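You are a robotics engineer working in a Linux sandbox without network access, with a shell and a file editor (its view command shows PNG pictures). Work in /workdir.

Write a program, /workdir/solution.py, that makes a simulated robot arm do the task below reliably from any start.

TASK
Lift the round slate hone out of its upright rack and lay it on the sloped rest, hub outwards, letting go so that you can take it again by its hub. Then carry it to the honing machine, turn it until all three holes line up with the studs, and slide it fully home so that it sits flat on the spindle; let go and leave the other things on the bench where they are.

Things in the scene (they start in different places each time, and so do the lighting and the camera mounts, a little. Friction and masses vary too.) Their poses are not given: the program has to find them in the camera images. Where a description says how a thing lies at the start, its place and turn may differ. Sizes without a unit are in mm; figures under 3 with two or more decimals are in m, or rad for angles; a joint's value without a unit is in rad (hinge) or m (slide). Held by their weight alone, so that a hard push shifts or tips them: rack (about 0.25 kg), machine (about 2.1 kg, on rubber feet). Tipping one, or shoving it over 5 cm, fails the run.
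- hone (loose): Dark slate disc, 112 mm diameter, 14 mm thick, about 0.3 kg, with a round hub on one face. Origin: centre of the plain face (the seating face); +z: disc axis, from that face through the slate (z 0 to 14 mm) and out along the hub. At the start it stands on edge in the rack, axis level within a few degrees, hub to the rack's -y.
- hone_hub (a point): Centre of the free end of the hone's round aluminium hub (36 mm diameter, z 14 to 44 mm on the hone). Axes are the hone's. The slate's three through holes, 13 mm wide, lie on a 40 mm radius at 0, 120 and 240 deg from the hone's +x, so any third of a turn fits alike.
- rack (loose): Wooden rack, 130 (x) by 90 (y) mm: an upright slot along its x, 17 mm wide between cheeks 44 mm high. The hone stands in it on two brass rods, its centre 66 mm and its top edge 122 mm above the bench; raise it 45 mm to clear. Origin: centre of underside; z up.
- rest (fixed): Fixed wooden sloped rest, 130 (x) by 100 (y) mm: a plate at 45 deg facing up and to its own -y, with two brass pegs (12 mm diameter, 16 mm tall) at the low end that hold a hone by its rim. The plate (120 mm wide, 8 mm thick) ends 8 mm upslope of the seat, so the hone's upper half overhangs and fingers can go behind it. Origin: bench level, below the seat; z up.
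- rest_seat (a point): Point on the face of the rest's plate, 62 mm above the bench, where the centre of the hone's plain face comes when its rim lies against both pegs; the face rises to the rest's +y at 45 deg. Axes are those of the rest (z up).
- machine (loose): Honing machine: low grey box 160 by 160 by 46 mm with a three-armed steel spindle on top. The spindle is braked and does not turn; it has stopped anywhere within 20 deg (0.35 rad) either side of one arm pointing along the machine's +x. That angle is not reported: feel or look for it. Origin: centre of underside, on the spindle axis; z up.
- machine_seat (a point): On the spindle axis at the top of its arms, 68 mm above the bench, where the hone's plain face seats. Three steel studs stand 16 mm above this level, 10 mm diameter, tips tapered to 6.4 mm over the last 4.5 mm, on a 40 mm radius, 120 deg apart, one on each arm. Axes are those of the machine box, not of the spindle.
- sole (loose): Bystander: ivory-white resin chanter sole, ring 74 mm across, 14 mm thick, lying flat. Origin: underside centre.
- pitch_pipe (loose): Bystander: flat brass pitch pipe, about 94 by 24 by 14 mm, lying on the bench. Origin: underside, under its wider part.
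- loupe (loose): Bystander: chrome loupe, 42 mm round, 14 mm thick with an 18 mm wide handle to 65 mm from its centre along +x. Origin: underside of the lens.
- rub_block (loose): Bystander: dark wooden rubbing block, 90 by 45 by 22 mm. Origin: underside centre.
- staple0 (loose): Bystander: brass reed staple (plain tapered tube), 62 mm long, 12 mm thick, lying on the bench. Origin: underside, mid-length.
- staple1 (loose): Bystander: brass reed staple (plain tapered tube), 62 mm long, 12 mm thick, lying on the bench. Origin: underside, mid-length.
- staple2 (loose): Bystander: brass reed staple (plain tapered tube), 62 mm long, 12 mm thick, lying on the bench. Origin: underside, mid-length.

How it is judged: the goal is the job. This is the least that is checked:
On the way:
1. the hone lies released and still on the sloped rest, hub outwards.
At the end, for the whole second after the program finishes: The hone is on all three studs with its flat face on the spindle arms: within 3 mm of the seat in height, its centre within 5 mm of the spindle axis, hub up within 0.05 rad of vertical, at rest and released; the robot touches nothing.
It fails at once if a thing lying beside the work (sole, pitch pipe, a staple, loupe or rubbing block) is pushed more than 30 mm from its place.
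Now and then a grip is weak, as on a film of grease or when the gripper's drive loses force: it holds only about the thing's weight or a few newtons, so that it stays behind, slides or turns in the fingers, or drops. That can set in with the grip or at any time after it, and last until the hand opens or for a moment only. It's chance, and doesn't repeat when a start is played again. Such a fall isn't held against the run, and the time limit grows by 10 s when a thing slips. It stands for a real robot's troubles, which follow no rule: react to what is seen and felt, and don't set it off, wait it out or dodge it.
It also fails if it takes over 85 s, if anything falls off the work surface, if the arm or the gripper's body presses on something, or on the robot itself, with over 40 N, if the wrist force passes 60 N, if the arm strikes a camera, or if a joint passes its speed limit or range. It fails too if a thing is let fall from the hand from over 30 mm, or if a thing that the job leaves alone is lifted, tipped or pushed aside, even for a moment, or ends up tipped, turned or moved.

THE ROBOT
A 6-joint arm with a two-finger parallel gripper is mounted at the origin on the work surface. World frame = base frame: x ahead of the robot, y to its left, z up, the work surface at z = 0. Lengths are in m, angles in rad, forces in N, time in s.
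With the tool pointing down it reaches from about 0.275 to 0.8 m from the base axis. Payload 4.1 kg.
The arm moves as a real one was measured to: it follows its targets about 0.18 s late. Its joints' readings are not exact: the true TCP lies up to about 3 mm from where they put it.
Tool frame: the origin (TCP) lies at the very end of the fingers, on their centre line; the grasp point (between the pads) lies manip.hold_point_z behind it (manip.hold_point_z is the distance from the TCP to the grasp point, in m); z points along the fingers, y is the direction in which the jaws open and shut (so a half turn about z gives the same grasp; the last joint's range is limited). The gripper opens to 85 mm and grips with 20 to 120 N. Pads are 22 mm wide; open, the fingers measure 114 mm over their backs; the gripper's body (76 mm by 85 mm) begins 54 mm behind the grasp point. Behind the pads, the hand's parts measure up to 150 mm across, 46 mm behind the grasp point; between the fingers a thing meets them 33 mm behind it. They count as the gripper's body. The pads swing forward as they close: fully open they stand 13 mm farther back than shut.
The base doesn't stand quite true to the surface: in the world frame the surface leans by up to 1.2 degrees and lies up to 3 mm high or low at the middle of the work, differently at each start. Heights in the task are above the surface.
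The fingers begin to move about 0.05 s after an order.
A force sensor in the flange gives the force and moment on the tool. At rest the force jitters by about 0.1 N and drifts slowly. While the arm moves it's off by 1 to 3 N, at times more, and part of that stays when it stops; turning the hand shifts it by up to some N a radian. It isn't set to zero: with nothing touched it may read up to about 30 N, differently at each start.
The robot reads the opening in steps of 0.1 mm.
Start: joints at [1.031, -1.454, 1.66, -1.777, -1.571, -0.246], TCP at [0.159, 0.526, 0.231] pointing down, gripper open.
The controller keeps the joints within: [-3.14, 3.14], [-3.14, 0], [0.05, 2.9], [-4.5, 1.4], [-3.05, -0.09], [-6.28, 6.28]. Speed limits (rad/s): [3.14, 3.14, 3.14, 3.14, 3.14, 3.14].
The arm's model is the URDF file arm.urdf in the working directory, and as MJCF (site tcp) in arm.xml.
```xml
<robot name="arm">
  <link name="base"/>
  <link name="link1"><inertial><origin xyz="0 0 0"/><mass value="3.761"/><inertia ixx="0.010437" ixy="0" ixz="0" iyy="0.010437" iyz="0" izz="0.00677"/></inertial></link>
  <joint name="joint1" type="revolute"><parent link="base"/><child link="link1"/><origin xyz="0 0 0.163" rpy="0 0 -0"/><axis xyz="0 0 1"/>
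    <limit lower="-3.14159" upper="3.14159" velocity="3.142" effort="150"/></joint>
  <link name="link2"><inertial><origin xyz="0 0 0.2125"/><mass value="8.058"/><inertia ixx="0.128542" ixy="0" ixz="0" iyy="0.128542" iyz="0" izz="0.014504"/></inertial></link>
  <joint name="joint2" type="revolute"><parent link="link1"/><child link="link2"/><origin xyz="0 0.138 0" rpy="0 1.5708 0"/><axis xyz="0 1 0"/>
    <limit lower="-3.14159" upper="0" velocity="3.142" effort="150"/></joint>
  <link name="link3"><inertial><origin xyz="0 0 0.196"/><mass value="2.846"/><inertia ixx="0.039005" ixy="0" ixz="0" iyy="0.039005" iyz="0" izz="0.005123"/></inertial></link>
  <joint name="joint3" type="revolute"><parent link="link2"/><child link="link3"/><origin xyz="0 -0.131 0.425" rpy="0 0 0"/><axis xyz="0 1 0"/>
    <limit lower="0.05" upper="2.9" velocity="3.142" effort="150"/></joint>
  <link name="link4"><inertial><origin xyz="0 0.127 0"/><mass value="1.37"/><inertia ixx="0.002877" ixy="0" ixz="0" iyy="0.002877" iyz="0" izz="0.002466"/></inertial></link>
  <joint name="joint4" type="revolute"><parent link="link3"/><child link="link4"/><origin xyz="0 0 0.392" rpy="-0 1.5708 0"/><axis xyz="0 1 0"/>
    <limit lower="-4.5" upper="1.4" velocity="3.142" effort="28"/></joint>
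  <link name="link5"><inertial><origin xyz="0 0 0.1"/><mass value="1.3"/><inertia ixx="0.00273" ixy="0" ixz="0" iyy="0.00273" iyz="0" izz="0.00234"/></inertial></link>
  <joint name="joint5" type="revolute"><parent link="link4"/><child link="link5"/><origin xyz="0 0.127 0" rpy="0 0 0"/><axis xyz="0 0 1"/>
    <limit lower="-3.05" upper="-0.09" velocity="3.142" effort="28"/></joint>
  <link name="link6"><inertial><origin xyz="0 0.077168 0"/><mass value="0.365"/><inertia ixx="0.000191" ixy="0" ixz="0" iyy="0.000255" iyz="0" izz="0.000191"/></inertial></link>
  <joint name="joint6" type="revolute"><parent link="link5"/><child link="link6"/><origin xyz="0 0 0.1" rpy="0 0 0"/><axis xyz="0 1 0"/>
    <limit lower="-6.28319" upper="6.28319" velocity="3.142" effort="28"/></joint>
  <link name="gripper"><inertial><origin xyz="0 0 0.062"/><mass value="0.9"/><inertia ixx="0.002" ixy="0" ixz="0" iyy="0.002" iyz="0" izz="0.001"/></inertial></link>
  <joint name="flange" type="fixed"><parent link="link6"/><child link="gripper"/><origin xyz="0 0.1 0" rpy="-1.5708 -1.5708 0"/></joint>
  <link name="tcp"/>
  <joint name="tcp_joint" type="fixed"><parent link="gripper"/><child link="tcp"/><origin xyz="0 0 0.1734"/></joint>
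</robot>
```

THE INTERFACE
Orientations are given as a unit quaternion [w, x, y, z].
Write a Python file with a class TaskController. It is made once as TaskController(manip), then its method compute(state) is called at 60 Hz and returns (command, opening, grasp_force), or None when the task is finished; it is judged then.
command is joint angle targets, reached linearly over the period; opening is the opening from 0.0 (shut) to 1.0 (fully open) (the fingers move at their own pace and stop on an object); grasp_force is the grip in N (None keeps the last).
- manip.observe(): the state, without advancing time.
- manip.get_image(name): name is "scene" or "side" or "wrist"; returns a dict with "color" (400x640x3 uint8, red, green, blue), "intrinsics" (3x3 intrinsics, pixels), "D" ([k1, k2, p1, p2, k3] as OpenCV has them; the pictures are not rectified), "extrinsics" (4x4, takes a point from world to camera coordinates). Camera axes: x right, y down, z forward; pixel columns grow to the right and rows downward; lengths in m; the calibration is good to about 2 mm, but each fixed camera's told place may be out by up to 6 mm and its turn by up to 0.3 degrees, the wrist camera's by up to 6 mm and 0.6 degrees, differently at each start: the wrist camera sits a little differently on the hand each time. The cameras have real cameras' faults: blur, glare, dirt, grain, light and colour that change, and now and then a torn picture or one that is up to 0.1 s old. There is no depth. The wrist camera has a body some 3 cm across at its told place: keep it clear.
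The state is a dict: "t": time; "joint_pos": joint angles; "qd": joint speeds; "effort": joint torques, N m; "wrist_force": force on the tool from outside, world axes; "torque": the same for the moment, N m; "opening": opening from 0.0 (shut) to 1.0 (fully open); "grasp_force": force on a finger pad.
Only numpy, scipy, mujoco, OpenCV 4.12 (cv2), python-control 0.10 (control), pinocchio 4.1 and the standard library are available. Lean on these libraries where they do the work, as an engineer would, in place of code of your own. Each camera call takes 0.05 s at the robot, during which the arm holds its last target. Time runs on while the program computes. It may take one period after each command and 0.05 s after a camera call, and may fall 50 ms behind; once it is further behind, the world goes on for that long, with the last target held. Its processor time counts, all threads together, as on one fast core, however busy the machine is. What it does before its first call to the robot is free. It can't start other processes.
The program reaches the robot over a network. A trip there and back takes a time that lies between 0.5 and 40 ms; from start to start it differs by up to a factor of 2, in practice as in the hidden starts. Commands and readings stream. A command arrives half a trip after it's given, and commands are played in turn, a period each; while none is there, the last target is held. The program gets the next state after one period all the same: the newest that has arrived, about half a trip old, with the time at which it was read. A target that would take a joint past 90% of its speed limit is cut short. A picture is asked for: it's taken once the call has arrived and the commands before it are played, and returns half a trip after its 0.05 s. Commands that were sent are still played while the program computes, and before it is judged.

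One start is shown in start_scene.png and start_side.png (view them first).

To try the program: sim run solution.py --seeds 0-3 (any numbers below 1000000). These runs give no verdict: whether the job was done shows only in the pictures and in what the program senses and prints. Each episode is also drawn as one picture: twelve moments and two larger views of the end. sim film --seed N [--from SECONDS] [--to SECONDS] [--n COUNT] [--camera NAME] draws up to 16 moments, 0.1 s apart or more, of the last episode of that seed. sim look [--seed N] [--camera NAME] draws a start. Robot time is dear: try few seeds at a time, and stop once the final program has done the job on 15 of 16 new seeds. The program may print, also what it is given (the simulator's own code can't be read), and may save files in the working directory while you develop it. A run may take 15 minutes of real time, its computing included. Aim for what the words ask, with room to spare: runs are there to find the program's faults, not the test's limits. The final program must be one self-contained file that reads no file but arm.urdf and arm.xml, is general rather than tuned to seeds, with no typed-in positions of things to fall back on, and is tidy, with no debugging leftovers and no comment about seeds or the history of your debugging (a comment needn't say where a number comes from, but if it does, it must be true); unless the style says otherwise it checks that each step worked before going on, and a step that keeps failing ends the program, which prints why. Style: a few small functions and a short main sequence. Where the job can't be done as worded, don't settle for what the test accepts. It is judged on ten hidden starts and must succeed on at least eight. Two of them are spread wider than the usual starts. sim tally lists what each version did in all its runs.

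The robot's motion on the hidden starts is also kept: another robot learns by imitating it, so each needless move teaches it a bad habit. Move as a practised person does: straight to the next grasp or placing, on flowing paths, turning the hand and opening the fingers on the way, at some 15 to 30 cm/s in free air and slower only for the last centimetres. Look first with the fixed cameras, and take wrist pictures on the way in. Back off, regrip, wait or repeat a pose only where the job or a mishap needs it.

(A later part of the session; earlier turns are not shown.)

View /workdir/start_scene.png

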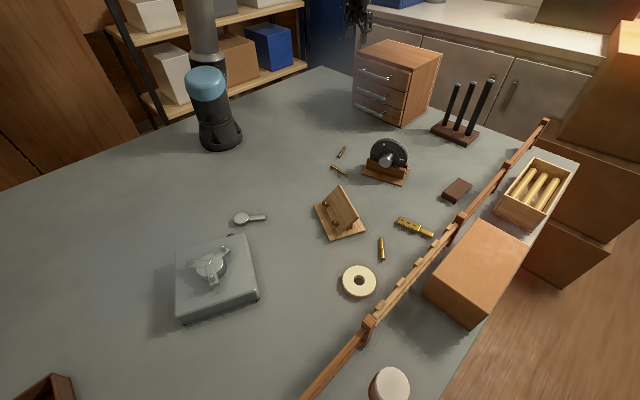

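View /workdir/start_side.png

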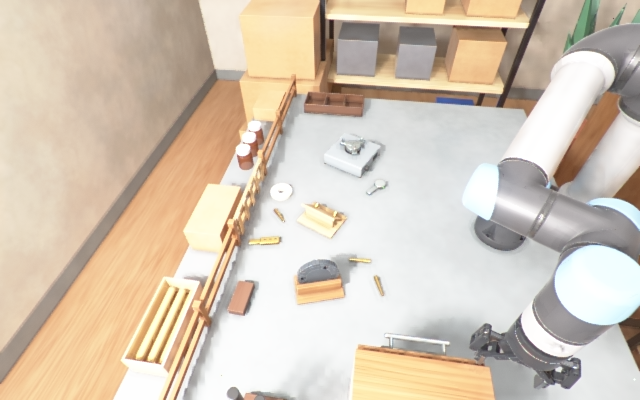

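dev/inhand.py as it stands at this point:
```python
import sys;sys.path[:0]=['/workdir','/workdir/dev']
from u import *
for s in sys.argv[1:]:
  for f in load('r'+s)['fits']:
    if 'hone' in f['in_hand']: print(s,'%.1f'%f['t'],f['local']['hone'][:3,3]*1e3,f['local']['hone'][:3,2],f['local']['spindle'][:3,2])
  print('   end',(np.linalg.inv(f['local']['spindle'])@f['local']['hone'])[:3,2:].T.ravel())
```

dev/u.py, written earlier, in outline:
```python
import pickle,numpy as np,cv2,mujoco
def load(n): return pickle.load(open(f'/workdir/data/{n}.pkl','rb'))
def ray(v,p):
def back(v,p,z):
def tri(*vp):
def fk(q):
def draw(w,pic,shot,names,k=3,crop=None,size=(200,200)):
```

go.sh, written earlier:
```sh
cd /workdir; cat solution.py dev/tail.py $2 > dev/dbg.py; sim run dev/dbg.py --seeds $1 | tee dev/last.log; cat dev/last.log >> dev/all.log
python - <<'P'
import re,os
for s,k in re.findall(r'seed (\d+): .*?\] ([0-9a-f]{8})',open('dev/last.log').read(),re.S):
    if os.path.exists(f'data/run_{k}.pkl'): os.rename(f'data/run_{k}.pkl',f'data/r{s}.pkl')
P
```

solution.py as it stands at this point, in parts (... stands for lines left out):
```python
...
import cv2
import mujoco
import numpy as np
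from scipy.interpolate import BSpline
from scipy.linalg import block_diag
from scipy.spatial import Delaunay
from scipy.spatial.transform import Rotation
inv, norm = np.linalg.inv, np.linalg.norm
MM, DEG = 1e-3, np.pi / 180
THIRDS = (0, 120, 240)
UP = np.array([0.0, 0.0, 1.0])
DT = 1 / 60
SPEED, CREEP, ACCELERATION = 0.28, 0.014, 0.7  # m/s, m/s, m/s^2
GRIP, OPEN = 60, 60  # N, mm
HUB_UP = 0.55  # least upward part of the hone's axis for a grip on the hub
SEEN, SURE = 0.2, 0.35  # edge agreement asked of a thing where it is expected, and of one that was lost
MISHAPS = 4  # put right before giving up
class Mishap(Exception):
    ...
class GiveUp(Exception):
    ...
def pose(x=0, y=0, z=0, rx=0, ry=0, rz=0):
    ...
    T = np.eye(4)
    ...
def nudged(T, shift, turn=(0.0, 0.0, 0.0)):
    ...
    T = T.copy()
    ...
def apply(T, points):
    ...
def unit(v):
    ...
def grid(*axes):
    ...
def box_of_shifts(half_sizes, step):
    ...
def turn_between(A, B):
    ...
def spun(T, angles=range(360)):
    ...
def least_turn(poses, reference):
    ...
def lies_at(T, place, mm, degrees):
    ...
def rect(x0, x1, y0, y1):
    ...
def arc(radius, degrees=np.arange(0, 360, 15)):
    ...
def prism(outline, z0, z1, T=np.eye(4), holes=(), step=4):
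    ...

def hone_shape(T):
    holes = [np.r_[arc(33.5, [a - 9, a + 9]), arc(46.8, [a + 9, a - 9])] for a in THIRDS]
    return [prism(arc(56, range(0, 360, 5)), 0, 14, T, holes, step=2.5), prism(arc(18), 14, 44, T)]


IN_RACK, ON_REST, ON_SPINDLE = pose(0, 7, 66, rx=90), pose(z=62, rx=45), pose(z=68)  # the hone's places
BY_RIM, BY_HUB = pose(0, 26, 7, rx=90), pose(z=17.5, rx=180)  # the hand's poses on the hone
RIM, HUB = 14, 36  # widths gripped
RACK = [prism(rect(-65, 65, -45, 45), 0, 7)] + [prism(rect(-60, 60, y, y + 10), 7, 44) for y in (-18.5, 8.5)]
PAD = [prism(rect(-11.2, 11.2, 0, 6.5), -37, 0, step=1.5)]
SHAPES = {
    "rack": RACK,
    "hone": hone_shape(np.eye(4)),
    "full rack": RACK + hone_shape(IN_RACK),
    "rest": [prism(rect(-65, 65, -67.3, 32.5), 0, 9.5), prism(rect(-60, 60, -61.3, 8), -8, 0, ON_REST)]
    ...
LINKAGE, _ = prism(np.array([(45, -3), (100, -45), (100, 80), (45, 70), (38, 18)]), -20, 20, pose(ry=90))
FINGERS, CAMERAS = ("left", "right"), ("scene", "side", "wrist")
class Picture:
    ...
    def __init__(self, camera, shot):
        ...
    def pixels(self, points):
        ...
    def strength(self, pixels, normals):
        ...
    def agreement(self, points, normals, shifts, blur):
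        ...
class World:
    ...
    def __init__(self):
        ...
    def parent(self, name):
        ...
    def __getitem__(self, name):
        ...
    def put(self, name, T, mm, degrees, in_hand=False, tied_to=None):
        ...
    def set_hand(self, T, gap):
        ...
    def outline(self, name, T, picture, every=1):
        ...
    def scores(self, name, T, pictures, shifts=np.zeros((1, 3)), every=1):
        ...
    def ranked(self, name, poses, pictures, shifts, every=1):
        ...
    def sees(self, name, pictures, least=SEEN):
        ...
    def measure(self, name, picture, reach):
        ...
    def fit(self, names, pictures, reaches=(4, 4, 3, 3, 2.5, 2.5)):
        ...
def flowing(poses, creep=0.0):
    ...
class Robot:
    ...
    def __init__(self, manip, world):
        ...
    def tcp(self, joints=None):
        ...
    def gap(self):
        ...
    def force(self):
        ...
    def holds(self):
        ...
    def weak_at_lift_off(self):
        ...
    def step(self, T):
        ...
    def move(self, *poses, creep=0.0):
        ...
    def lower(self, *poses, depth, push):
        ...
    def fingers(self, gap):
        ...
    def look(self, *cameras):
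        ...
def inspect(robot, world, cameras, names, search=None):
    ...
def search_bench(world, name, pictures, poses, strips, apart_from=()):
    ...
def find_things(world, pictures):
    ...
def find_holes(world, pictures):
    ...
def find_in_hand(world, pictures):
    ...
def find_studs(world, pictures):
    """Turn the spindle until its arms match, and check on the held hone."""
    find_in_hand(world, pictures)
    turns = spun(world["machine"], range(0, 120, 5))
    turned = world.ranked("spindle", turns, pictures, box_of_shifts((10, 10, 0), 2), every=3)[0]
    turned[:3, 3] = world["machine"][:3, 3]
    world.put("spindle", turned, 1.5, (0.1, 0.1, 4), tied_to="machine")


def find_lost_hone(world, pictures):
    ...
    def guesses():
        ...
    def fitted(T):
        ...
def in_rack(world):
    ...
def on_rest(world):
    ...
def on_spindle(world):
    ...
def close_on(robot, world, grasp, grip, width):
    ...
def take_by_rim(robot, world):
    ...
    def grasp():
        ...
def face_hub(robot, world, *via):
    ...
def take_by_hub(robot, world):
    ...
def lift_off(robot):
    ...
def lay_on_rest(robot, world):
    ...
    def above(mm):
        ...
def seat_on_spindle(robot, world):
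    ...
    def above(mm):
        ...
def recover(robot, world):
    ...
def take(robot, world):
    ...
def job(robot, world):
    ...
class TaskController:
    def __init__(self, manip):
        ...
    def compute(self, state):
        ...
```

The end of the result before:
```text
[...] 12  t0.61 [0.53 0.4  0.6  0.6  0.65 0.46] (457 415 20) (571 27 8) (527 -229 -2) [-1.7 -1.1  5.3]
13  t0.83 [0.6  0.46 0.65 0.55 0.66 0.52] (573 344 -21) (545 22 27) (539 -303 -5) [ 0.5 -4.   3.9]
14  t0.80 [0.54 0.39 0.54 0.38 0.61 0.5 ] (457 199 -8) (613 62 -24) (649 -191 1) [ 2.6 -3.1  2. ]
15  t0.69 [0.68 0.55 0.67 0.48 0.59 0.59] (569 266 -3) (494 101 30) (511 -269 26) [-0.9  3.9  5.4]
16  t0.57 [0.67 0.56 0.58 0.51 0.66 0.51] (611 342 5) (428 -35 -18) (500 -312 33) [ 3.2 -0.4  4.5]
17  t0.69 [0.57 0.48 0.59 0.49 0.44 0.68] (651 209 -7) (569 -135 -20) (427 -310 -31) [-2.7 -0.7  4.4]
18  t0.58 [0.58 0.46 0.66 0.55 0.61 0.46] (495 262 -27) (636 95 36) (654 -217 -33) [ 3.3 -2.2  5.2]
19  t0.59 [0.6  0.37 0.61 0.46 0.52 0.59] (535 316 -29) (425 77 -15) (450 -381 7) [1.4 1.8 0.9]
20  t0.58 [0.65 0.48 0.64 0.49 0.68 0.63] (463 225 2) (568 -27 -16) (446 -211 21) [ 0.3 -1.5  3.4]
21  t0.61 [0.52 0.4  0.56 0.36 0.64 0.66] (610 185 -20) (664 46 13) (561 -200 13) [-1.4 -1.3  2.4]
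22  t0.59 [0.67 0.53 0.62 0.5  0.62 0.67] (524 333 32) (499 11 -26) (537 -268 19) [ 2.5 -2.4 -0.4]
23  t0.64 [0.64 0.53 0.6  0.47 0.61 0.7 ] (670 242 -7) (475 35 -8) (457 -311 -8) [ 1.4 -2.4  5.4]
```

```bash
cd /workdir; python - <<'E'
t=open('solution.py').read()
def rep(a,b):
    global t
    assert a in t,a
    t=t.replace(a,b)
rep('''box_of_shifts((10, 10, 0), 2), every=3)[0]
    turned[:3, 3] = world["machine"][:3, 3]
''','''box_of_shifts((20, 20, 0), 2), every=3)[0]
    centred = nudged(world["machine"], (turned - world["machine"])[:3, 3])
    world.put("machine", centred, (5, 5, 3), (0.15, 0.15, 2), tied_to="bench")
''')
rep('pose(z=17.5','pose(z=18.5')
open('solution.py','w').write(t)
E
sh dev/go.sh 3-8; python dev/inhand.py 3 4 5 6 7 8
```

```text
seed 3: ran (30.11 s, 0.95 s of it while the program computed)
  peaks (forces smoothed over 0.04 s; joint_speed as a share of its limit): {'wrist_N': 25.14, 'joint_speed': 0.58}
  printed:
    0.17 fit rack[-0.6, 3.5, -3.5] hone[-1.9, 3.0, -2.9] rest[-0.8, 1.0, -0.9] machine[-2.2, -1.1, -1.6] cam [-74.7, -10.8, -4856.6] 46cc4b86
    0.77 fit cam [-0.0, -1.4, 3.7] 
    3.89 fit hone[0.7, 0.9, -2.4] rack[0.7, 1.4, -2.7] cam [-0.4, -1.8, 3.4] 
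    7.44 fit hone[0.7, 0.8, 1.2] rest[-0.4, -2.7, -0.4] cam [-0.5, -1.9, 2.8] 
    8.65 lower True [ 0.   0.1 -6.2]
    11.40 fit hone[0.6, 0.5, 2.5] cam [-0.5, -2.0, 2.9] 
    11.40 fit hone[0.0, -0.1, 0.1] cam [-0.5, -1.9, 2.9] 
    14.80 fit hone[0.5, -0.2, -1.4] machine[-2.0, 2.1, -4.4] spindle[-2.2, -0.6, -2.5] cam [-0.5, -2.0, 2.8] 
    17.04 lower True [-0.3 -0.1 -7.4]
    Mishap at 17.0 s: the hone stopped 14 mm from its seat.
    19.22 fit hone[-0.0, 0.0, -0.8] machine[4.6, 4.6, 3.8] spindle[2.8, -0.0, 3.9] cam [-0.5, -2.0, 2.8] 
    20.80 lower True [0.4 0.  7.5]
    Mishap at 20.8 s: the hone stopped 28 mm from its seat.
    Mishap at 20.9 s: the hand met something on its way.
    23.07 fit hone[-0.2, 0.1, 0.1] machine[1.1, -1.1, -3.3] spindle[-0.7, -1.1, -2.3] cam [-0.5, -2.1, 2.8] 
    25.05 lower True [-0.4 -0.2 -3.1]
    Mishap at 25.1 s: the hone stopped 18 mm from its seat.
    27.23 fit hone[0.0, -0.1, -1.0] machine[0.0, 2.4, -0.6] spindle[-0.0, -0.1, 0.6] cam [-0.5, -2.1, 2.8] 
    28.77 lower True [ 0.6  0.3 10.8]
    Mishap at 28.8 s: the hone stopped 32 mm from its seat.
    Giving up: too many mishaps.
seed 4: ran (20.57 s, 0.82 s of it while the program computed)
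  peaks (forces smoothed over 0.04 s; joint_speed as a share of its limit): {'wrist_N': 20.56, 'joint_speed': 0.45}
  printed:
    0.17 fit rack[-1.4, -0.5, -0.9] hone[-0.7, -0.9, -0.4] rest[-0.9, 0.4, -1.5] machine[1.4, -0.8, -1.2] cam [-74.7, -10.8, -4856.6] bbd590fc
    0.78 fit cam [-0.6, -1.0, -2.7] 
    3.74 fit hone[4.3, -2.3, -1.0] rack[4.3, -1.8, -1.2] cam [-0.8, -1.5, -2.7] 
    7.83 fit hone[0.5, -0.6, -0.6] rest[0.9, -2.7, 1.0] cam [-1.1, -1.3, -3.5] 
    8.97 lower True [-0.1  0.2 -6. ]
    11.72 fit hone[0.1, 1.9, 3.1] cam [-1.1, -1.3, -3.5] 
    11.72 fit hone[0.0, -0.0, 0.1] cam [-1.1, -1.3, -3.5] 
    15.18 fit hone[0.3, -0.2, 0.9] machine[-1.8, 1.4, -0.9] spindle[-0.0, 0.5, 0.1] cam [-1.1, -1.4, -3.4] 
    17.83 lower True [  0.1  -0.  -16.9]
    19.26 fit hone[-0.7, 0.2, -1.5] machine[2.0, 0.4, -0.9] cam [-0.9, -1.5, -3.4] 
    Done: the hone sits on the spindle.
seed 5: ran (25.54 s, 1.22 s of it while the program computed)
  peaks (forces smoothed over 0.04 s; joint_speed as a share of its limit): {'wrist_N': 25.33, 'joint_speed': 0.47}
  printed:
    0.14 fit rack[0.7, 0.3, 2.8] hone[0.6, -1.6, 3.8] rest[-0.2, 0.3, -3.6] machine[-1.0, -2.0, -2.0] cam [-74.7, -10.8, -4856.6] aad9f838
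    0.82 fit cam [-4.2, -2.1, -0.2] 
    3.45 fit hone[1.6, -0.2, -0.2] rack[1.3, 0.3, -0.1] cam [-4.2, -2.9, -0.4] 
    7.75 fit hone[0.0, 0.2, 0.5] rest[-1.1, -0.6, 0.0] cam [-4.1, -3.0, -0.4] 
    8.95 lower True [ 0.1  0.1 -6.5]
    11.68 fit hone[1.6, 1.1, 1.5] cam [-4.1, -3.0, -0.5] 
    11.68 fit hone[0.0, -0.1, 0.0] cam [-4.1, -3.0, -0.5] 
    Mishap at 13.1 s: the grip went weak.
    13.48 lower True [ 0.3 -0.6  0.6]
    15.18 fit hone[-0.7, 0.8, -1.0] cam [-4.1, -2.9, -0.8] 
    15.18 fit hone[0.2, -0.1, 0.3] cam [-4.1, -2.8, -0.8] 
    15.18 fit hone[-0.0, -0.1, 0.1] cam [-4.0, -2.9, -0.7] 
    16.47 fit hone[-0.2, -0.1, -0.4] cam [-4.0, -3.0, -0.8] 
    16.47 fit hone[-0.0, -0.1, -0.1] cam [-4.1, -3.0, -0.8] 
    19.68 fit hone[-0.2, -0.3, 0.5] machine[-0.1, 2.1, -4.9] spindle[-0.3, -1.0, -3.7] cam [-4.0, -3.0, -0.8] 
    20.94 lower True [-0.4  0.6  9.1]
    Mishap at 20.9 s: the hone stopped 30 mm from its seat.
    Mishap at 21.2 s: the hand met something on its way.
    22.89 fit hone[-0.3, 0.3, -1.0] machine[0.4, 0.1, -2.1] spindle[-0.5, -0.3, -1.1] cam [-3.9, -3.0, -0.8] 
    24.09 lower True [-0.9  1.2 13.9]
    Mishap at 24.1 s: the hone stopped 35 mm from its seat.
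    Mishap at 24.2 s: the hand met something on its way.
    Giving up: too many mishaps.
seed 6: ran (28.04 s, 1.35 s of it while the program computed)
  peaks (forces smoothed over 0.04 s; joint_speed as a share of its limit): {'wrist_N': 23.03, 'joint_speed': 0.47}
  printed:
    0.16 fit rack[0.8, 1.7, 1.6] hone[1.4, 0.5, 2.7] rest[-0.2, 1.3, 1.7] machine[-1.6, 0.1, -3.7] cam [-74.7, -10.8, -4856.6] a7a7e666
    0.78 fit cam [0.3, -3.5, 5.5] 
    3.83 fit hone[0.4, -4.0, -1.8] rack[0.1, -3.5, -2.0] cam [0.1, -3.7, 5.5] 
    7.53 fit hone[-0.0, -0.2, -0.0] rest[-1.6, 0.3, -0.9] cam [-0.1, -3.3, 5.4] 
    8.68 lower True [ 0.2  0.1 -5.5]
    11.43 fit hone[2.3, 0.7, 3.0] cam [-0.1, -3.3, 5.4] 
    11.43 fit hone[0.0, -0.2, 0.1] cam [-0.1, -3.3, 5.5] 
    Mishap at 12.8 s: the grip went weak.
    13.22 lower True [ 0.3 -0.5  0.7]
    14.89 fit hone[-0.2, -0.7, -0.5] cam [0.0, -3.1, 5.5] 
    14.89 fit hone[0.1, -0.2, 0.3] cam [0.1, -3.0, 5.6] 
    14.89 fit hone[0.1, -0.0, -0.1] cam [-0.0, -3.2, 5.4] 
    16.18 fit hone[-0.1, -0.2, 0.1] cam [0.0, -3.2, 5.5] 
    16.18 fit hone[-0.0, -0.2, 0.2] cam [0.0, -3.2, 5.5] 
    19.80 fit hone[0.1, -0.2, 0.1] machine[1.1, 2.3, 0.8] spindle[0.5, 0.6, 1.5] cam [0.0, -3.2, 5.6] 
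    22.46 lower True [  0.1   0.3 -17.5]
    23.91 fit hone[0.6, 0.1, 0.1] machine[-2.4, -0.6, -0.8] cam [-0.1, -2.8, 5.4] 
    Mishap at 23.9 s: the hone does not sit flat on the spindle.
    25.32 fit hone[1.0, -1.1, 0.9] cam [-0.1, -2.9, 5.5] 
    25.32 fit hone[0.1, -0.0, 0.4] cam [-0.1, -2.9, 5.6] 
    25.32 fit hone[0.1, -0.0, -0.0] cam [-0.1, -2.9, 5.5] 
    26.62 fit hone[0.1, -0.1, -0.3] cam [-0.2, -2.9, 5.5] 
    26.62 fit hone[0.0, -0.0, -0.2] cam [-0.2, -3.0, 5.4] 
    Done: the hone sits on the spindle.
seed 7: ran (34.47 s, 0.97 s of it while the program computed)
  peaks (forces smoothed over 0.04 s; joint_speed as a share of its limit): {'wrist_N': 16.31, 'joint_speed': 0.49}
  printed:
    0.17 fit rack[-0.2, 0.3, 2.1] hone[-0.7, -1.2, 3.6] rest[0.4, 0.7, -1.5] machine[-3.1, -1.0, -5.3] cam [-74.7, -10.8, -4856.6] b0e36a54
    0.69 fit cam [0.6, -0.6, 3.0] 
    3.67 fit hone[2.3, -3.4, 0.7] rack[2.3, -2.8, 0.6] cam [0.3, -0.5, 3.1] 
    7.67 fit hone[0.3, -0.5, -0.6] rest[-1.4, -1.5, -0.8] cam [-0.1, -0.2, 2.4] 
    8.78 lower True [-0.1  0.2 -5.5]
    11.56 fit hone[0.4, 1.5, 2.0] cam [-0.1, -0.2, 2.4] 
    11.56 fit hone[0.0, -0.0, 0.0] cam [-0.1, -0.2, 2.4] 
    14.88 fit hone[0.5, -0.1, -1.3] machine[2.5, 1.2, 0.2] spindle[1.3, 0.7, 0.2] cam [-0.0, -0.1, 2.4] 
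    16.77 lower True [ 0.1 -0.1 -3.7]
    Mishap at 16.8 s: the hone stopped 17 mm from its seat.
    18.81 fit hone[-0.2, 0.3, -0.6] machine[0.0, 0.5, 0.4] spindle[-1.0, -0.2, 0.4] cam [0.0, -0.1, 2.4] 
    20.88 lower True [-0.4 -0.2 -6.3]
    Mishap at 20.9 s: the hone stopped 15 mm from its seat.
    22.92 fit hone[-0.0, -0.0, -0.1] machine[-0.0, -0.0, -0.1] spindle[-1.1, -0.8, -0.4] cam [0.0, -0.1, 2.4] 
    24.96 lower True [-0.3 -0.1 -6. ]
    Mishap at 25.0 s: the hone stopped 15 mm from its seat.
    27.02 fit hone[-0.0, 0.0, -0.0] machine[-0.0, -0.1, -0.1] spindle[-1.1, -0.9, -0.6] cam [0.0, -0.1, 2.4] 
    29.05 lower True [-0.3 -0.2 -5.7]
    Mishap at 29.1 s: the hone stopped 15 mm from its seat.
    31.12 fit hone[-0.0, 0.0, 0.0] machine[-0.1, 0.0, -0.1] spindle[-1.2, -0.9, -0.8] cam [0.1, -0.1, 2.4] 
    33.12 lower True [-0.3 -0.1 -5.3]
    Mishap at 33.1 s: the hone stopped 16 mm from its seat.
    Giving up: too many mishaps.
seed 8: ran (20.73 s, 0.97 s of it while the program computed)
  peaks (forces smoothed over 0.04 s; joint_speed as a share of its limit): {'wrist_N': 14.55, 'joint_speed': 0.46}
  printed:
    0.17 fit rack[-3.0, 3.3, -1.6] hone[-2.4, 2.9, -0.7] rest[-2.3, 1.5, -0.8] machine[-1.4, -2.7, -2.4] cam [-74.7, -10.8, -4856.6] b004b0df
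    0.87 fit cam [1.9, 0.4, 2.5] 
    3.61 fit hone[-1.8, 3.1, -1.9] rack[-2.2, 3.2, -2.0] cam [1.5, 0.4, 2.2] 
    8.00 fit hone[0.3, -0.4, -0.4] rest[-1.9, -0.7, -0.6] cam [1.4, 1.1, 2.0] 
    9.11 lower True [ 0.2  0.1 -4.6]
    11.89 fit hone[2.6, -0.1, 3.5] cam [1.4, 1.1, 2.1] 
    11.89 fit hone[-0.0, -0.1, 0.1] cam [1.4, 1.1, 2.1] 
    15.34 fit hone[-0.1, -0.1, 0.2] machine[0.4, 1.8, -0.1] spindle[0.2, 0.4, 1.3] cam [1.5, 1.1, 2.1] 
    18.02 lower True [ -0.    0.  -18.1]
    19.42 fit hone[0.4, -0.3, 0.1] machine[-2.5, 0.5, -1.5] cam [1.5, 1.5, 2.2] 
    Done: the hone sits on the spindle.
seed 3 drawn, picture: /workdir/pics/film_39_3.png
seed 4 drawn, picture: /workdir/pics/film_39_4.png
seed 5 drawn, picture: /workdir/pics/film_39_5.png
seed 6 drawn, picture: /workdir/pics/film_39_6.png
seed 7 drawn, picture: /workdir/pics/film_39_7.png
seed 8 drawn, picture: /workdir/pics/film_39_8.png
6 run
3 7.4 [ 0.8423 -6.6624 24.6835] [0.002  1.     0.0007] [0. 0. 1.]
3 14.8 [-1.4407 -0.1229 15.8704] [ 0.2995 -0.0201 -0.9539] [-0.0133 -0.0006  0.9999]
3 19.2 [-1.4724 -0.1446 14.7104] [ 0.4006 -0.0062 -0.9162] [-0.0141 -0.0007  0.9999]
3 23.1 [-1.6694 -0.1401 14.6317] [ 0.4023 -0.0064 -0.9155] [-0.0162 -0.0007  0.9999]
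3 27.2 [-1.5885 -0.0402 15.6544] [ 0.4748  0.0041 -0.8801] [-0.0165 -0.0011  0.9999]
   end [-0.3641 -0.2815 -0.8878  0.4845  0.1575  0.0307]
4 7.8 [ 0.3193 -6.9014 26.9226] [-0.0028  1.     -0.0009] [0. 0. 1.]
4 15.2 [ 0.3207  0.1257 17.6462] [-0.001  0.001 -1.   ] [ 0.0145 -0.0038  0.9999]
   end [ 0.0042  0.0124  0.9999 -0.0023  0.0001  0.071 ]
5 7.8 [-0.0039 -6.8075 25.5221] [-0.0049  1.     -0.0052] [0. 0. 1.]
5 19.7 [-2.2289  0.3006 10.0069] [ 0.3054  0.0214 -0.952 ] [-0.0026 -0.0146  0.9999]
5 22.9 [-2.4068 -0.0355 11.0276] [ 0.4924  0.0183 -0.8702] [-0.004  -0.0149  0.9999]
   end [-0.367  -0.3232 -0.8723  0.6084  0.2443  0.0182]
6 7.5 [ 0.0159 -6.8595 26.1862] [-0.0022  1.     -0.0042] [0. 0. 1.]
6 19.8 [ 0.1896  0.1902 18.3508] [-0.0002 -0.0007 -1.    ] [ 0.0163 -0.0106  0.9998]
   end [ 0.0196 -0.0102  0.9998 -0.0013 -0.003   0.0715]
7 7.7 [ 0.1822 -7.0492 26.7801] [ 0.0031  1.     -0.0029] [0. 0. 1.]
7 14.9 [-1.4587 -0.0702 15.8183] [ 0.3028  0.0117 -0.953 ] [-0.0012 -0.0103  0.9999]
7 18.8 [-3.7763 -0.3175 20.4225] [ 0.4032  0.0096 -0.9151] [-0.0015 -0.0095  1.    ]
7 22.9 [-3.7908 -0.3107 20.4907] [ 0.4018  0.0088 -0.9157] [-0.0016 -0.0088  1.    ]
7 27.0 [-3.8002 -0.3109 20.4993] [ 0.4008  0.0082 -0.9161] [-0.0018 -0.0083  1.    ]
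7 31.1 [-3.8024 -0.3141 20.4988] [ 0.4013  0.0082 -0.9159] [-0.0019 -0.0077  1.    ]
   end [ 0.3651 -0.1624 -0.9167 -0.4102  0.475   0.0246]
8 8.0 [ 0.4217 -7.1284 26.4582] [-0.0018  1.     -0.0001] [0. 0. 1.]
8 15.3 [-0.0861  0.1588 18.3409] [ 0.0003 -0.0014 -1.    ] [0.0059 0.0028 1.    ]
   end [ 0.0121 -0.0063  0.9999 -0.0012 -0.0015  0.0714]
```

```bash
cd /workdir; cat > dev/mach.py <<'E'
import sys;sys.path[:0]=['/workdir','/workdir/dev']
from u import *
from solution import *
w=World();ims=[]
for s in sys.argv[1:]:
    F=load('r'+s)['fits'];i=[i for i,f in enumerate(F) if 'spindle' in f['names']][0]
    for f in F[i:i+2]:
        w.local,w.in_hand,w.hand=f['local'],f['in_hand'],f['hand'];c,shot=f['shots'][-1];pic=Picture(c,shot)
        print(s,{n:round(float(w.scores(n,w[n],[pic])[0]),2) for n in f['names']})
        ims.append(draw(w,pic,shot,f['names'],k=1.4,crop=f['names'],size=(450,340)))
sheet('/workdir/dev/fits.png',ims[::2]+ims[1::2],3)
E
python dev/mach.py 3 7 6
```

View /workdir/dev/fits.png

```text
3 {'hone': 0.57, 'machine': 0.43, 'spindle': 0.48}
3 {'hone': 0.59, 'machine': 0.39, 'spindle': 0.46}
7 {'hone': 0.56, 'machine': 0.51, 'spindle': 0.47}
7 {'hone': 0.58, 'machine': 0.51, 'spindle': 0.48}
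6 {'hone': 0.59, 'machine': 0.52, 'spindle': 0.32}
6 {'hone': 0.53, 'machine': 0.53}
```

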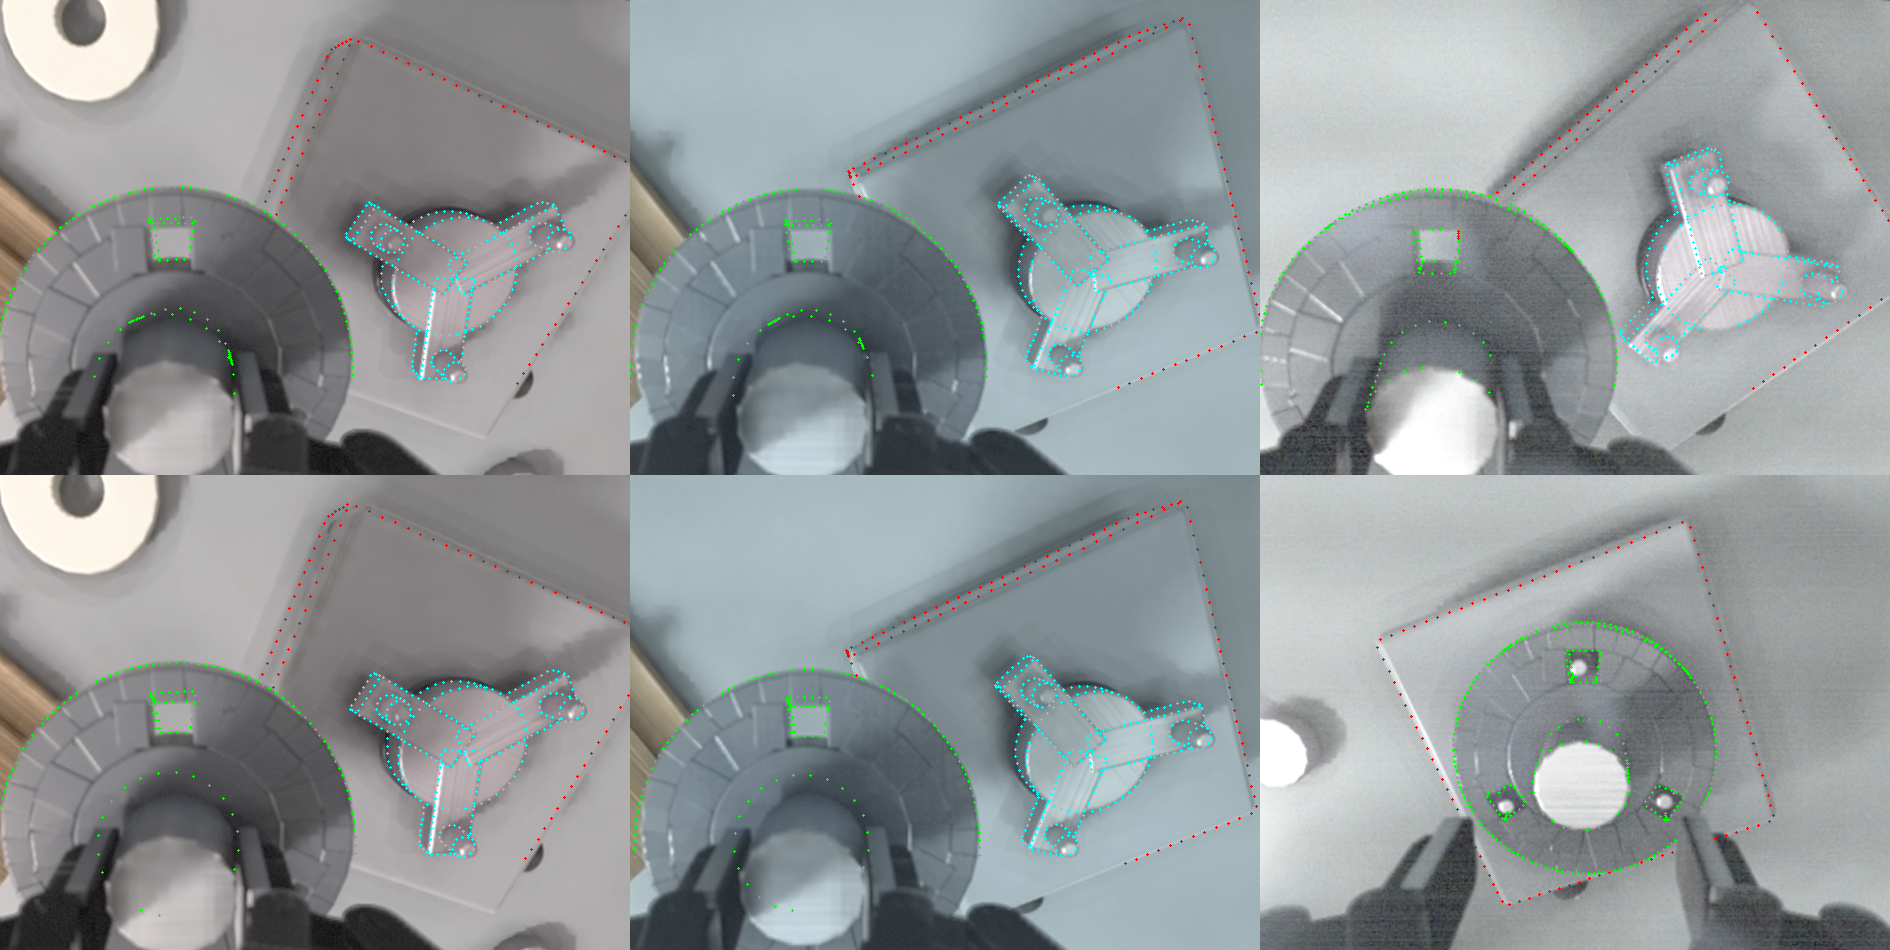

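```bash
cd /workdir/dev; export OMP_NUM_THREADS=1 OPENBLAS_NUM_THREADS=1
python - <<'E'
t=open('ba.py').read()
t=t[:t.index('ims=[]')]+'''
base=dict(w.local)
for i,(H,g,p,x) in enumerate(V):
  for m in N:
    w.local=dict(base);w.set_hand(nudged(H,x[:3],x[3:]),g);w.cov*=0;pts=w.outline(m,w[m],p)[0]
    if len(pts)<90: continue
    w.put(m,w[m],10,.1);b=w[m];w.fit([m],[p],(3,3,2.5,2.5,2.5));c=pts.mean(0)
    print(i,m,len(pts),p.pixels(c).round(),'range %.0f err %.1f'%(norm(c)*1e3,(w[m]-b)[:3,3]@w['wrist'][:3,:3]@unit(c)*1e3))
'''
open('ba2.py','w').write(t)
E
python ba2.py | grep range | sort -k2,2 -s
python - <<'E'
import sys;sys.path[:0]=['/workdir']
from u import *
for s in (4,6,8):
    F=load(f'r{s}')['fits']
    for f in F:
        print(s,'%.1f'%f['t'],*['%s %s'%(n,np.round(f['local'][n][:3,3]*1e3,1)) for n in ('rack','rest','machine','spindle')],f['local']['bench'][:2,2])
E
```

```text
0 hone 268 [309. 217.] range 240 err -1.6
1 hone 245 [289. 212.] range 248 err 0.2
2 hone 189 [321. 215.] range 240 err 1.0
3 hone 242 [308. 208.] range 244 err 1.0
7 hone 265 [109.  94.] range 375 err -0.6
10 hone 181 [ 36. 133.] range 585 err 2.4
2 machine 163 [526. 158.] range 611 err 3.4
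4 machine 97 [389. 103.] range 414 err 10.7
8 machine 99 [311. 205.] range 244 err 0.3
9 machine 138 [297. 183.] range 249 err -0.3
10 machine 129 [363. 190.] range 253 err -1.5
11 machine 141 [311. 154.] range 252 err 0.0
12 machine 98 [310. 219.] range 266 err -0.3
0 rack 242 [298. 172.] range 294 err 1.1
1 rack 250 [357. 172.] range 292 err -0.0
2 rack 274 [252. 180.] range 291 err 0.8
3 rack 262 [298. 149.] range 280 err 0.9
6 rack 106 [ 58. 127.] range 305 err 6.6
7 rack 208 [192.  95.] range 392 err 1.7
10 rack 214 [ 87. 128.] range 594 err 3.4
0 rest 231 [520. 249.] range 364 err 2.0
2 rest 245 [416. 220.] range 431 err -2.8
3 rest 268 [499. 229.] range 381 err 1.1
4 rest 308 [192. 153.] range 264 err 1.2
5 rest 315 [293. 196.] range 244 err -0.5
6 rest 311 [296. 212.] range 239 err -0.3
7 rest 300 [339. 202.] range 263 err 0.3
8 rest 119 [ 53. 239.] range 354 err 3.3
10 rest 331 [176. 209.] range 443 err 1.4
11 rest 214 [ 74. 224.] range 387 err 1.2
2 spindle 354 [557. 169.] range 615 err -1.8
4 spindle 350 [428.  67.] range 412 err -0.6
8 spindle 342 [316. 214.] range 222 err 1.0
9 spindle 333 [311. 223.] range 224 err 2.7
10 spindle 334 [326. 210.] range 235 err -1.2
11 spindle 333 [317. 202.] range 238 err -0.7
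12 spindle 340 [317. 223.] range 242 err 0.5
4 0.2 rack [580.6 355.5  -0.9] rest [542.1  19.4  -1.5] machine [ 524.4 -300.8   -1.2] spindle [    0.     0. -5000.] [ 0.0124 -0.0027]
4 0.8 rack [580.6 355.5  -0.9] rest [542.1  19.4  -1.5] machine [ 524.4 -300.8   -1.2] spindle [    0.     0. -5000.] [ 0.0124 -0.0027]
4 3.7 rack [584.9 353.7  -2.1] rest [546.2  17.3  -2.3] machine [ 528.1 -302.5   -2.1] spindle [    1.     -0.6 -5000.1] [ 0.0134 -0.0032]
4 7.8 rack [585.8 351.8  -1.5] rest [547.1  14.6  -1.2] machine [ 529.5 -305.    -0.8] spindle [    1.6    -2.3 -4999.7] [ 0.0141 -0.0019]
4 11.7 rack [585.9 351.9  -0.7] rest [547.2  14.8  -0.4] machine [ 529.6 -304.7    0.2] spindle [    1.7    -2.1 -4999. ] [ 0.0141 -0.0014]
4 11.7 rack [585.9 351.9  -0.8] rest [547.2  14.8  -0.4] machine [ 529.6 -304.8    0.1] spindle [    1.7    -2.1 -4999. ] [ 0.0142 -0.0014]
4 15.2 rack [585.7 352.   -0.9] rest [547.1  14.8  -0.6] machine [ 527.8 -301.3   -0.7] spindle [ 529.6 -302.3    0.2] [ 0.0143 -0.0018]
4 19.3 rack [587.  352.5  -1.4] rest [548.3  15.2  -1. ] machine [ 529.8 -300.9   -1.6] spindle [ 531.4 -301.8   -0.4] [ 0.0155 -0.0023]
6 0.2 rack [585.8 255.7   1.6] rest [533.8  34.3   1.7] machine [ 424.4 -347.9   -3.7] spindle [    0.     0. -5000.] [ 0.0096 -0.0119]
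6 0.8 rack [585.8 255.7   1.6] rest [533.8  34.3   1.7] machine [ 424.4 -347.9   -3.7] spindle [    0.     0. -5000.] [ 0.0096 -0.0119]
6 3.8 rack [585.9 252.2  -0.4] rest [534.1  30.5   0.5] machine [ 424.9 -351.2   -4.1] spindle [    0.     -0.9 -5000.3] [ 0.0107 -0.01  ]
6 7.5 rack [585.  252.5  -1.1] rest [532.5  30.9  -0.5] machine [ 422.7 -351.4   -5.2] spindle [   -1.1    -0.8 -5000.8] [ 0.014  -0.0107]
6 11.4 rack [585.3 252.3  -0.3] rest [532.8  30.7   0.4] machine [ 423.  -351.4   -4.2] spindle [   -0.7    -0.9 -5000. ] [ 0.0143 -0.0102]
6 11.4 rack [585.2 252.3  -0.4] rest [532.8  30.8   0.4] machine [ 423.  -351.4   -4.2] spindle [   -0.8    -0.9 -5000. ] [ 0.0145 -0.0103]
6 14.9 rack [586.3 252.6   1. ] rest [533.7  31.1   1.8] machine [ 424.  -350.9   -2.2] spindle [    0.4    -0.5 -4998.7] [ 0.015  -0.0099]
6 14.9 rack [586.6 252.8   1.1] rest [534.   31.1   2. ] machine [ 424.3 -350.8   -1.9] spindle [    0.7    -0.3 -4998.6] [ 0.0153 -0.01  ]
6 14.9 rack [586.7 252.8   0.8] rest [534.1  31.2   1.6] machine [ 424.4 -350.9   -2.6] spindle [    0.8    -0.3 -4998.9] [ 0.0147 -0.0098]
6 16.2 rack [586.6 252.5   0.9] rest [534.   31.    1.7] machine [ 424.2 -351.    -2.4] spindle [    0.7    -0.5 -4998.8] [ 0.0147 -0.0095]
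6 16.2 rack [586.5 252.6   0.9] rest [534.   31.    1.7] machine [ 424.2 -351.    -2.4] spindle [    0.7    -0.5 -4998.9] [ 0.0149 -0.0095]
6 19.8 rack [586.6 252.7   0.9] rest [534.   31.2   1.8] machine [ 427.3 -350.7   -1.6] spindle [ 426.8 -352.4   -0.9] [ 0.016  -0.0096]
6 23.9 rack [585.  252.3   0.5] rest [532.4  30.8   1.4] machine [ 424.9 -351.3   -2.5] spindle [ 424.6 -352.8   -1.3] [ 0.0134 -0.0088]
6 25.3 rack [586.  254.1   1. ] rest [533.8  32.5   2.2] machine [ 424.9 -351.3   -2.5] spindle [ 424.7 -352.7   -1.2] [ 0.0137 -0.0082]
6 25.3 rack [586.2 254.3   1.2] rest [534.   32.7   2.4] machine [ 424.9 -351.3   -2.5] spindle [ 424.7 -352.7   -1.2] [ 0.0138 -0.0082]
6 25.3 rack [586.3 254.    0.8] rest [534.1  32.5   2.1] machine [ 424.9 -351.3   -2.5] spindle [ 424.7 -352.7   -1.2] [ 0.0136 -0.008 ]
6 26.6 rack [586.4 253.9   0.7] rest [534.2  32.4   1.9] machine [ 425.  -351.4   -2.5] spindle [ 424.8 -352.8   -1.2] [ 0.0134 -0.0077]
6 26.6 rack [586.4 253.9   0.7] rest [534.2  32.4   1.9] machine [ 425.  -351.4   -2.5] spindle [ 424.8 -352.9   -1.2] [ 0.0133 -0.0076]
8 0.2 rack [545.  364.3  -1.6] rest [507.7 -79.5  -0.8] machine [ 569.6 -405.7   -2.4] spindle [    0.     0. -5000.] [0.0013 0.0002]
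8 0.9 rack [545.  364.3  -1.6] rest [507.7 -79.5  -0.8] machine [ 569.6 -405.7   -2.4] spindle [    0.     0. -5000.] [0.0013 0.0002]
8 3.6 rack [542.9 367.5  -3.7] rest [505.8 -76.9  -3. ] machine [ 567.9 -403.4   -4.5] spindle [   -0.5     0.9 -5000.6] [ 0.0019 -0.0002]
8 8.0 rack [541.9 367.2  -4. ] rest [503.9 -77.6  -3.5] machine [ 566.2 -404.7   -5.2] spindle [   -1.3     0.2 -5000.9] [ 0.0075 -0.0002]
8 11.9 rack [542.2 366.9  -3.2] rest [504.2 -77.9  -2.4] machine [ 566.4 -404.9   -4.1] spindle [   -1.    -0. -5000.] [0.008  0.0002]
8 11.9 rack [542.2 366.9  -3.2] rest [504.1 -77.9  -2.5] machine [ 566.4 -404.9   -4.1] spindle [   -1.    -0. -5000.] [0.0081 0.0002]
8 15.3 rack [542.2 367.1  -3.3] rest [504.1 -77.7  -2.5] machine [ 568.8 -405.1   -4.2] spindle [ 568.6 -406.5   -2.8] [0.0073 0.0005]
8 19.4 rack [541.2 367.7  -3.8] rest [503.3 -77.1  -3. ] machine [ 566.3 -404.5   -5.6] spindle [ 567.4 -406.1   -3.5] [0.0062 0.0006]
```

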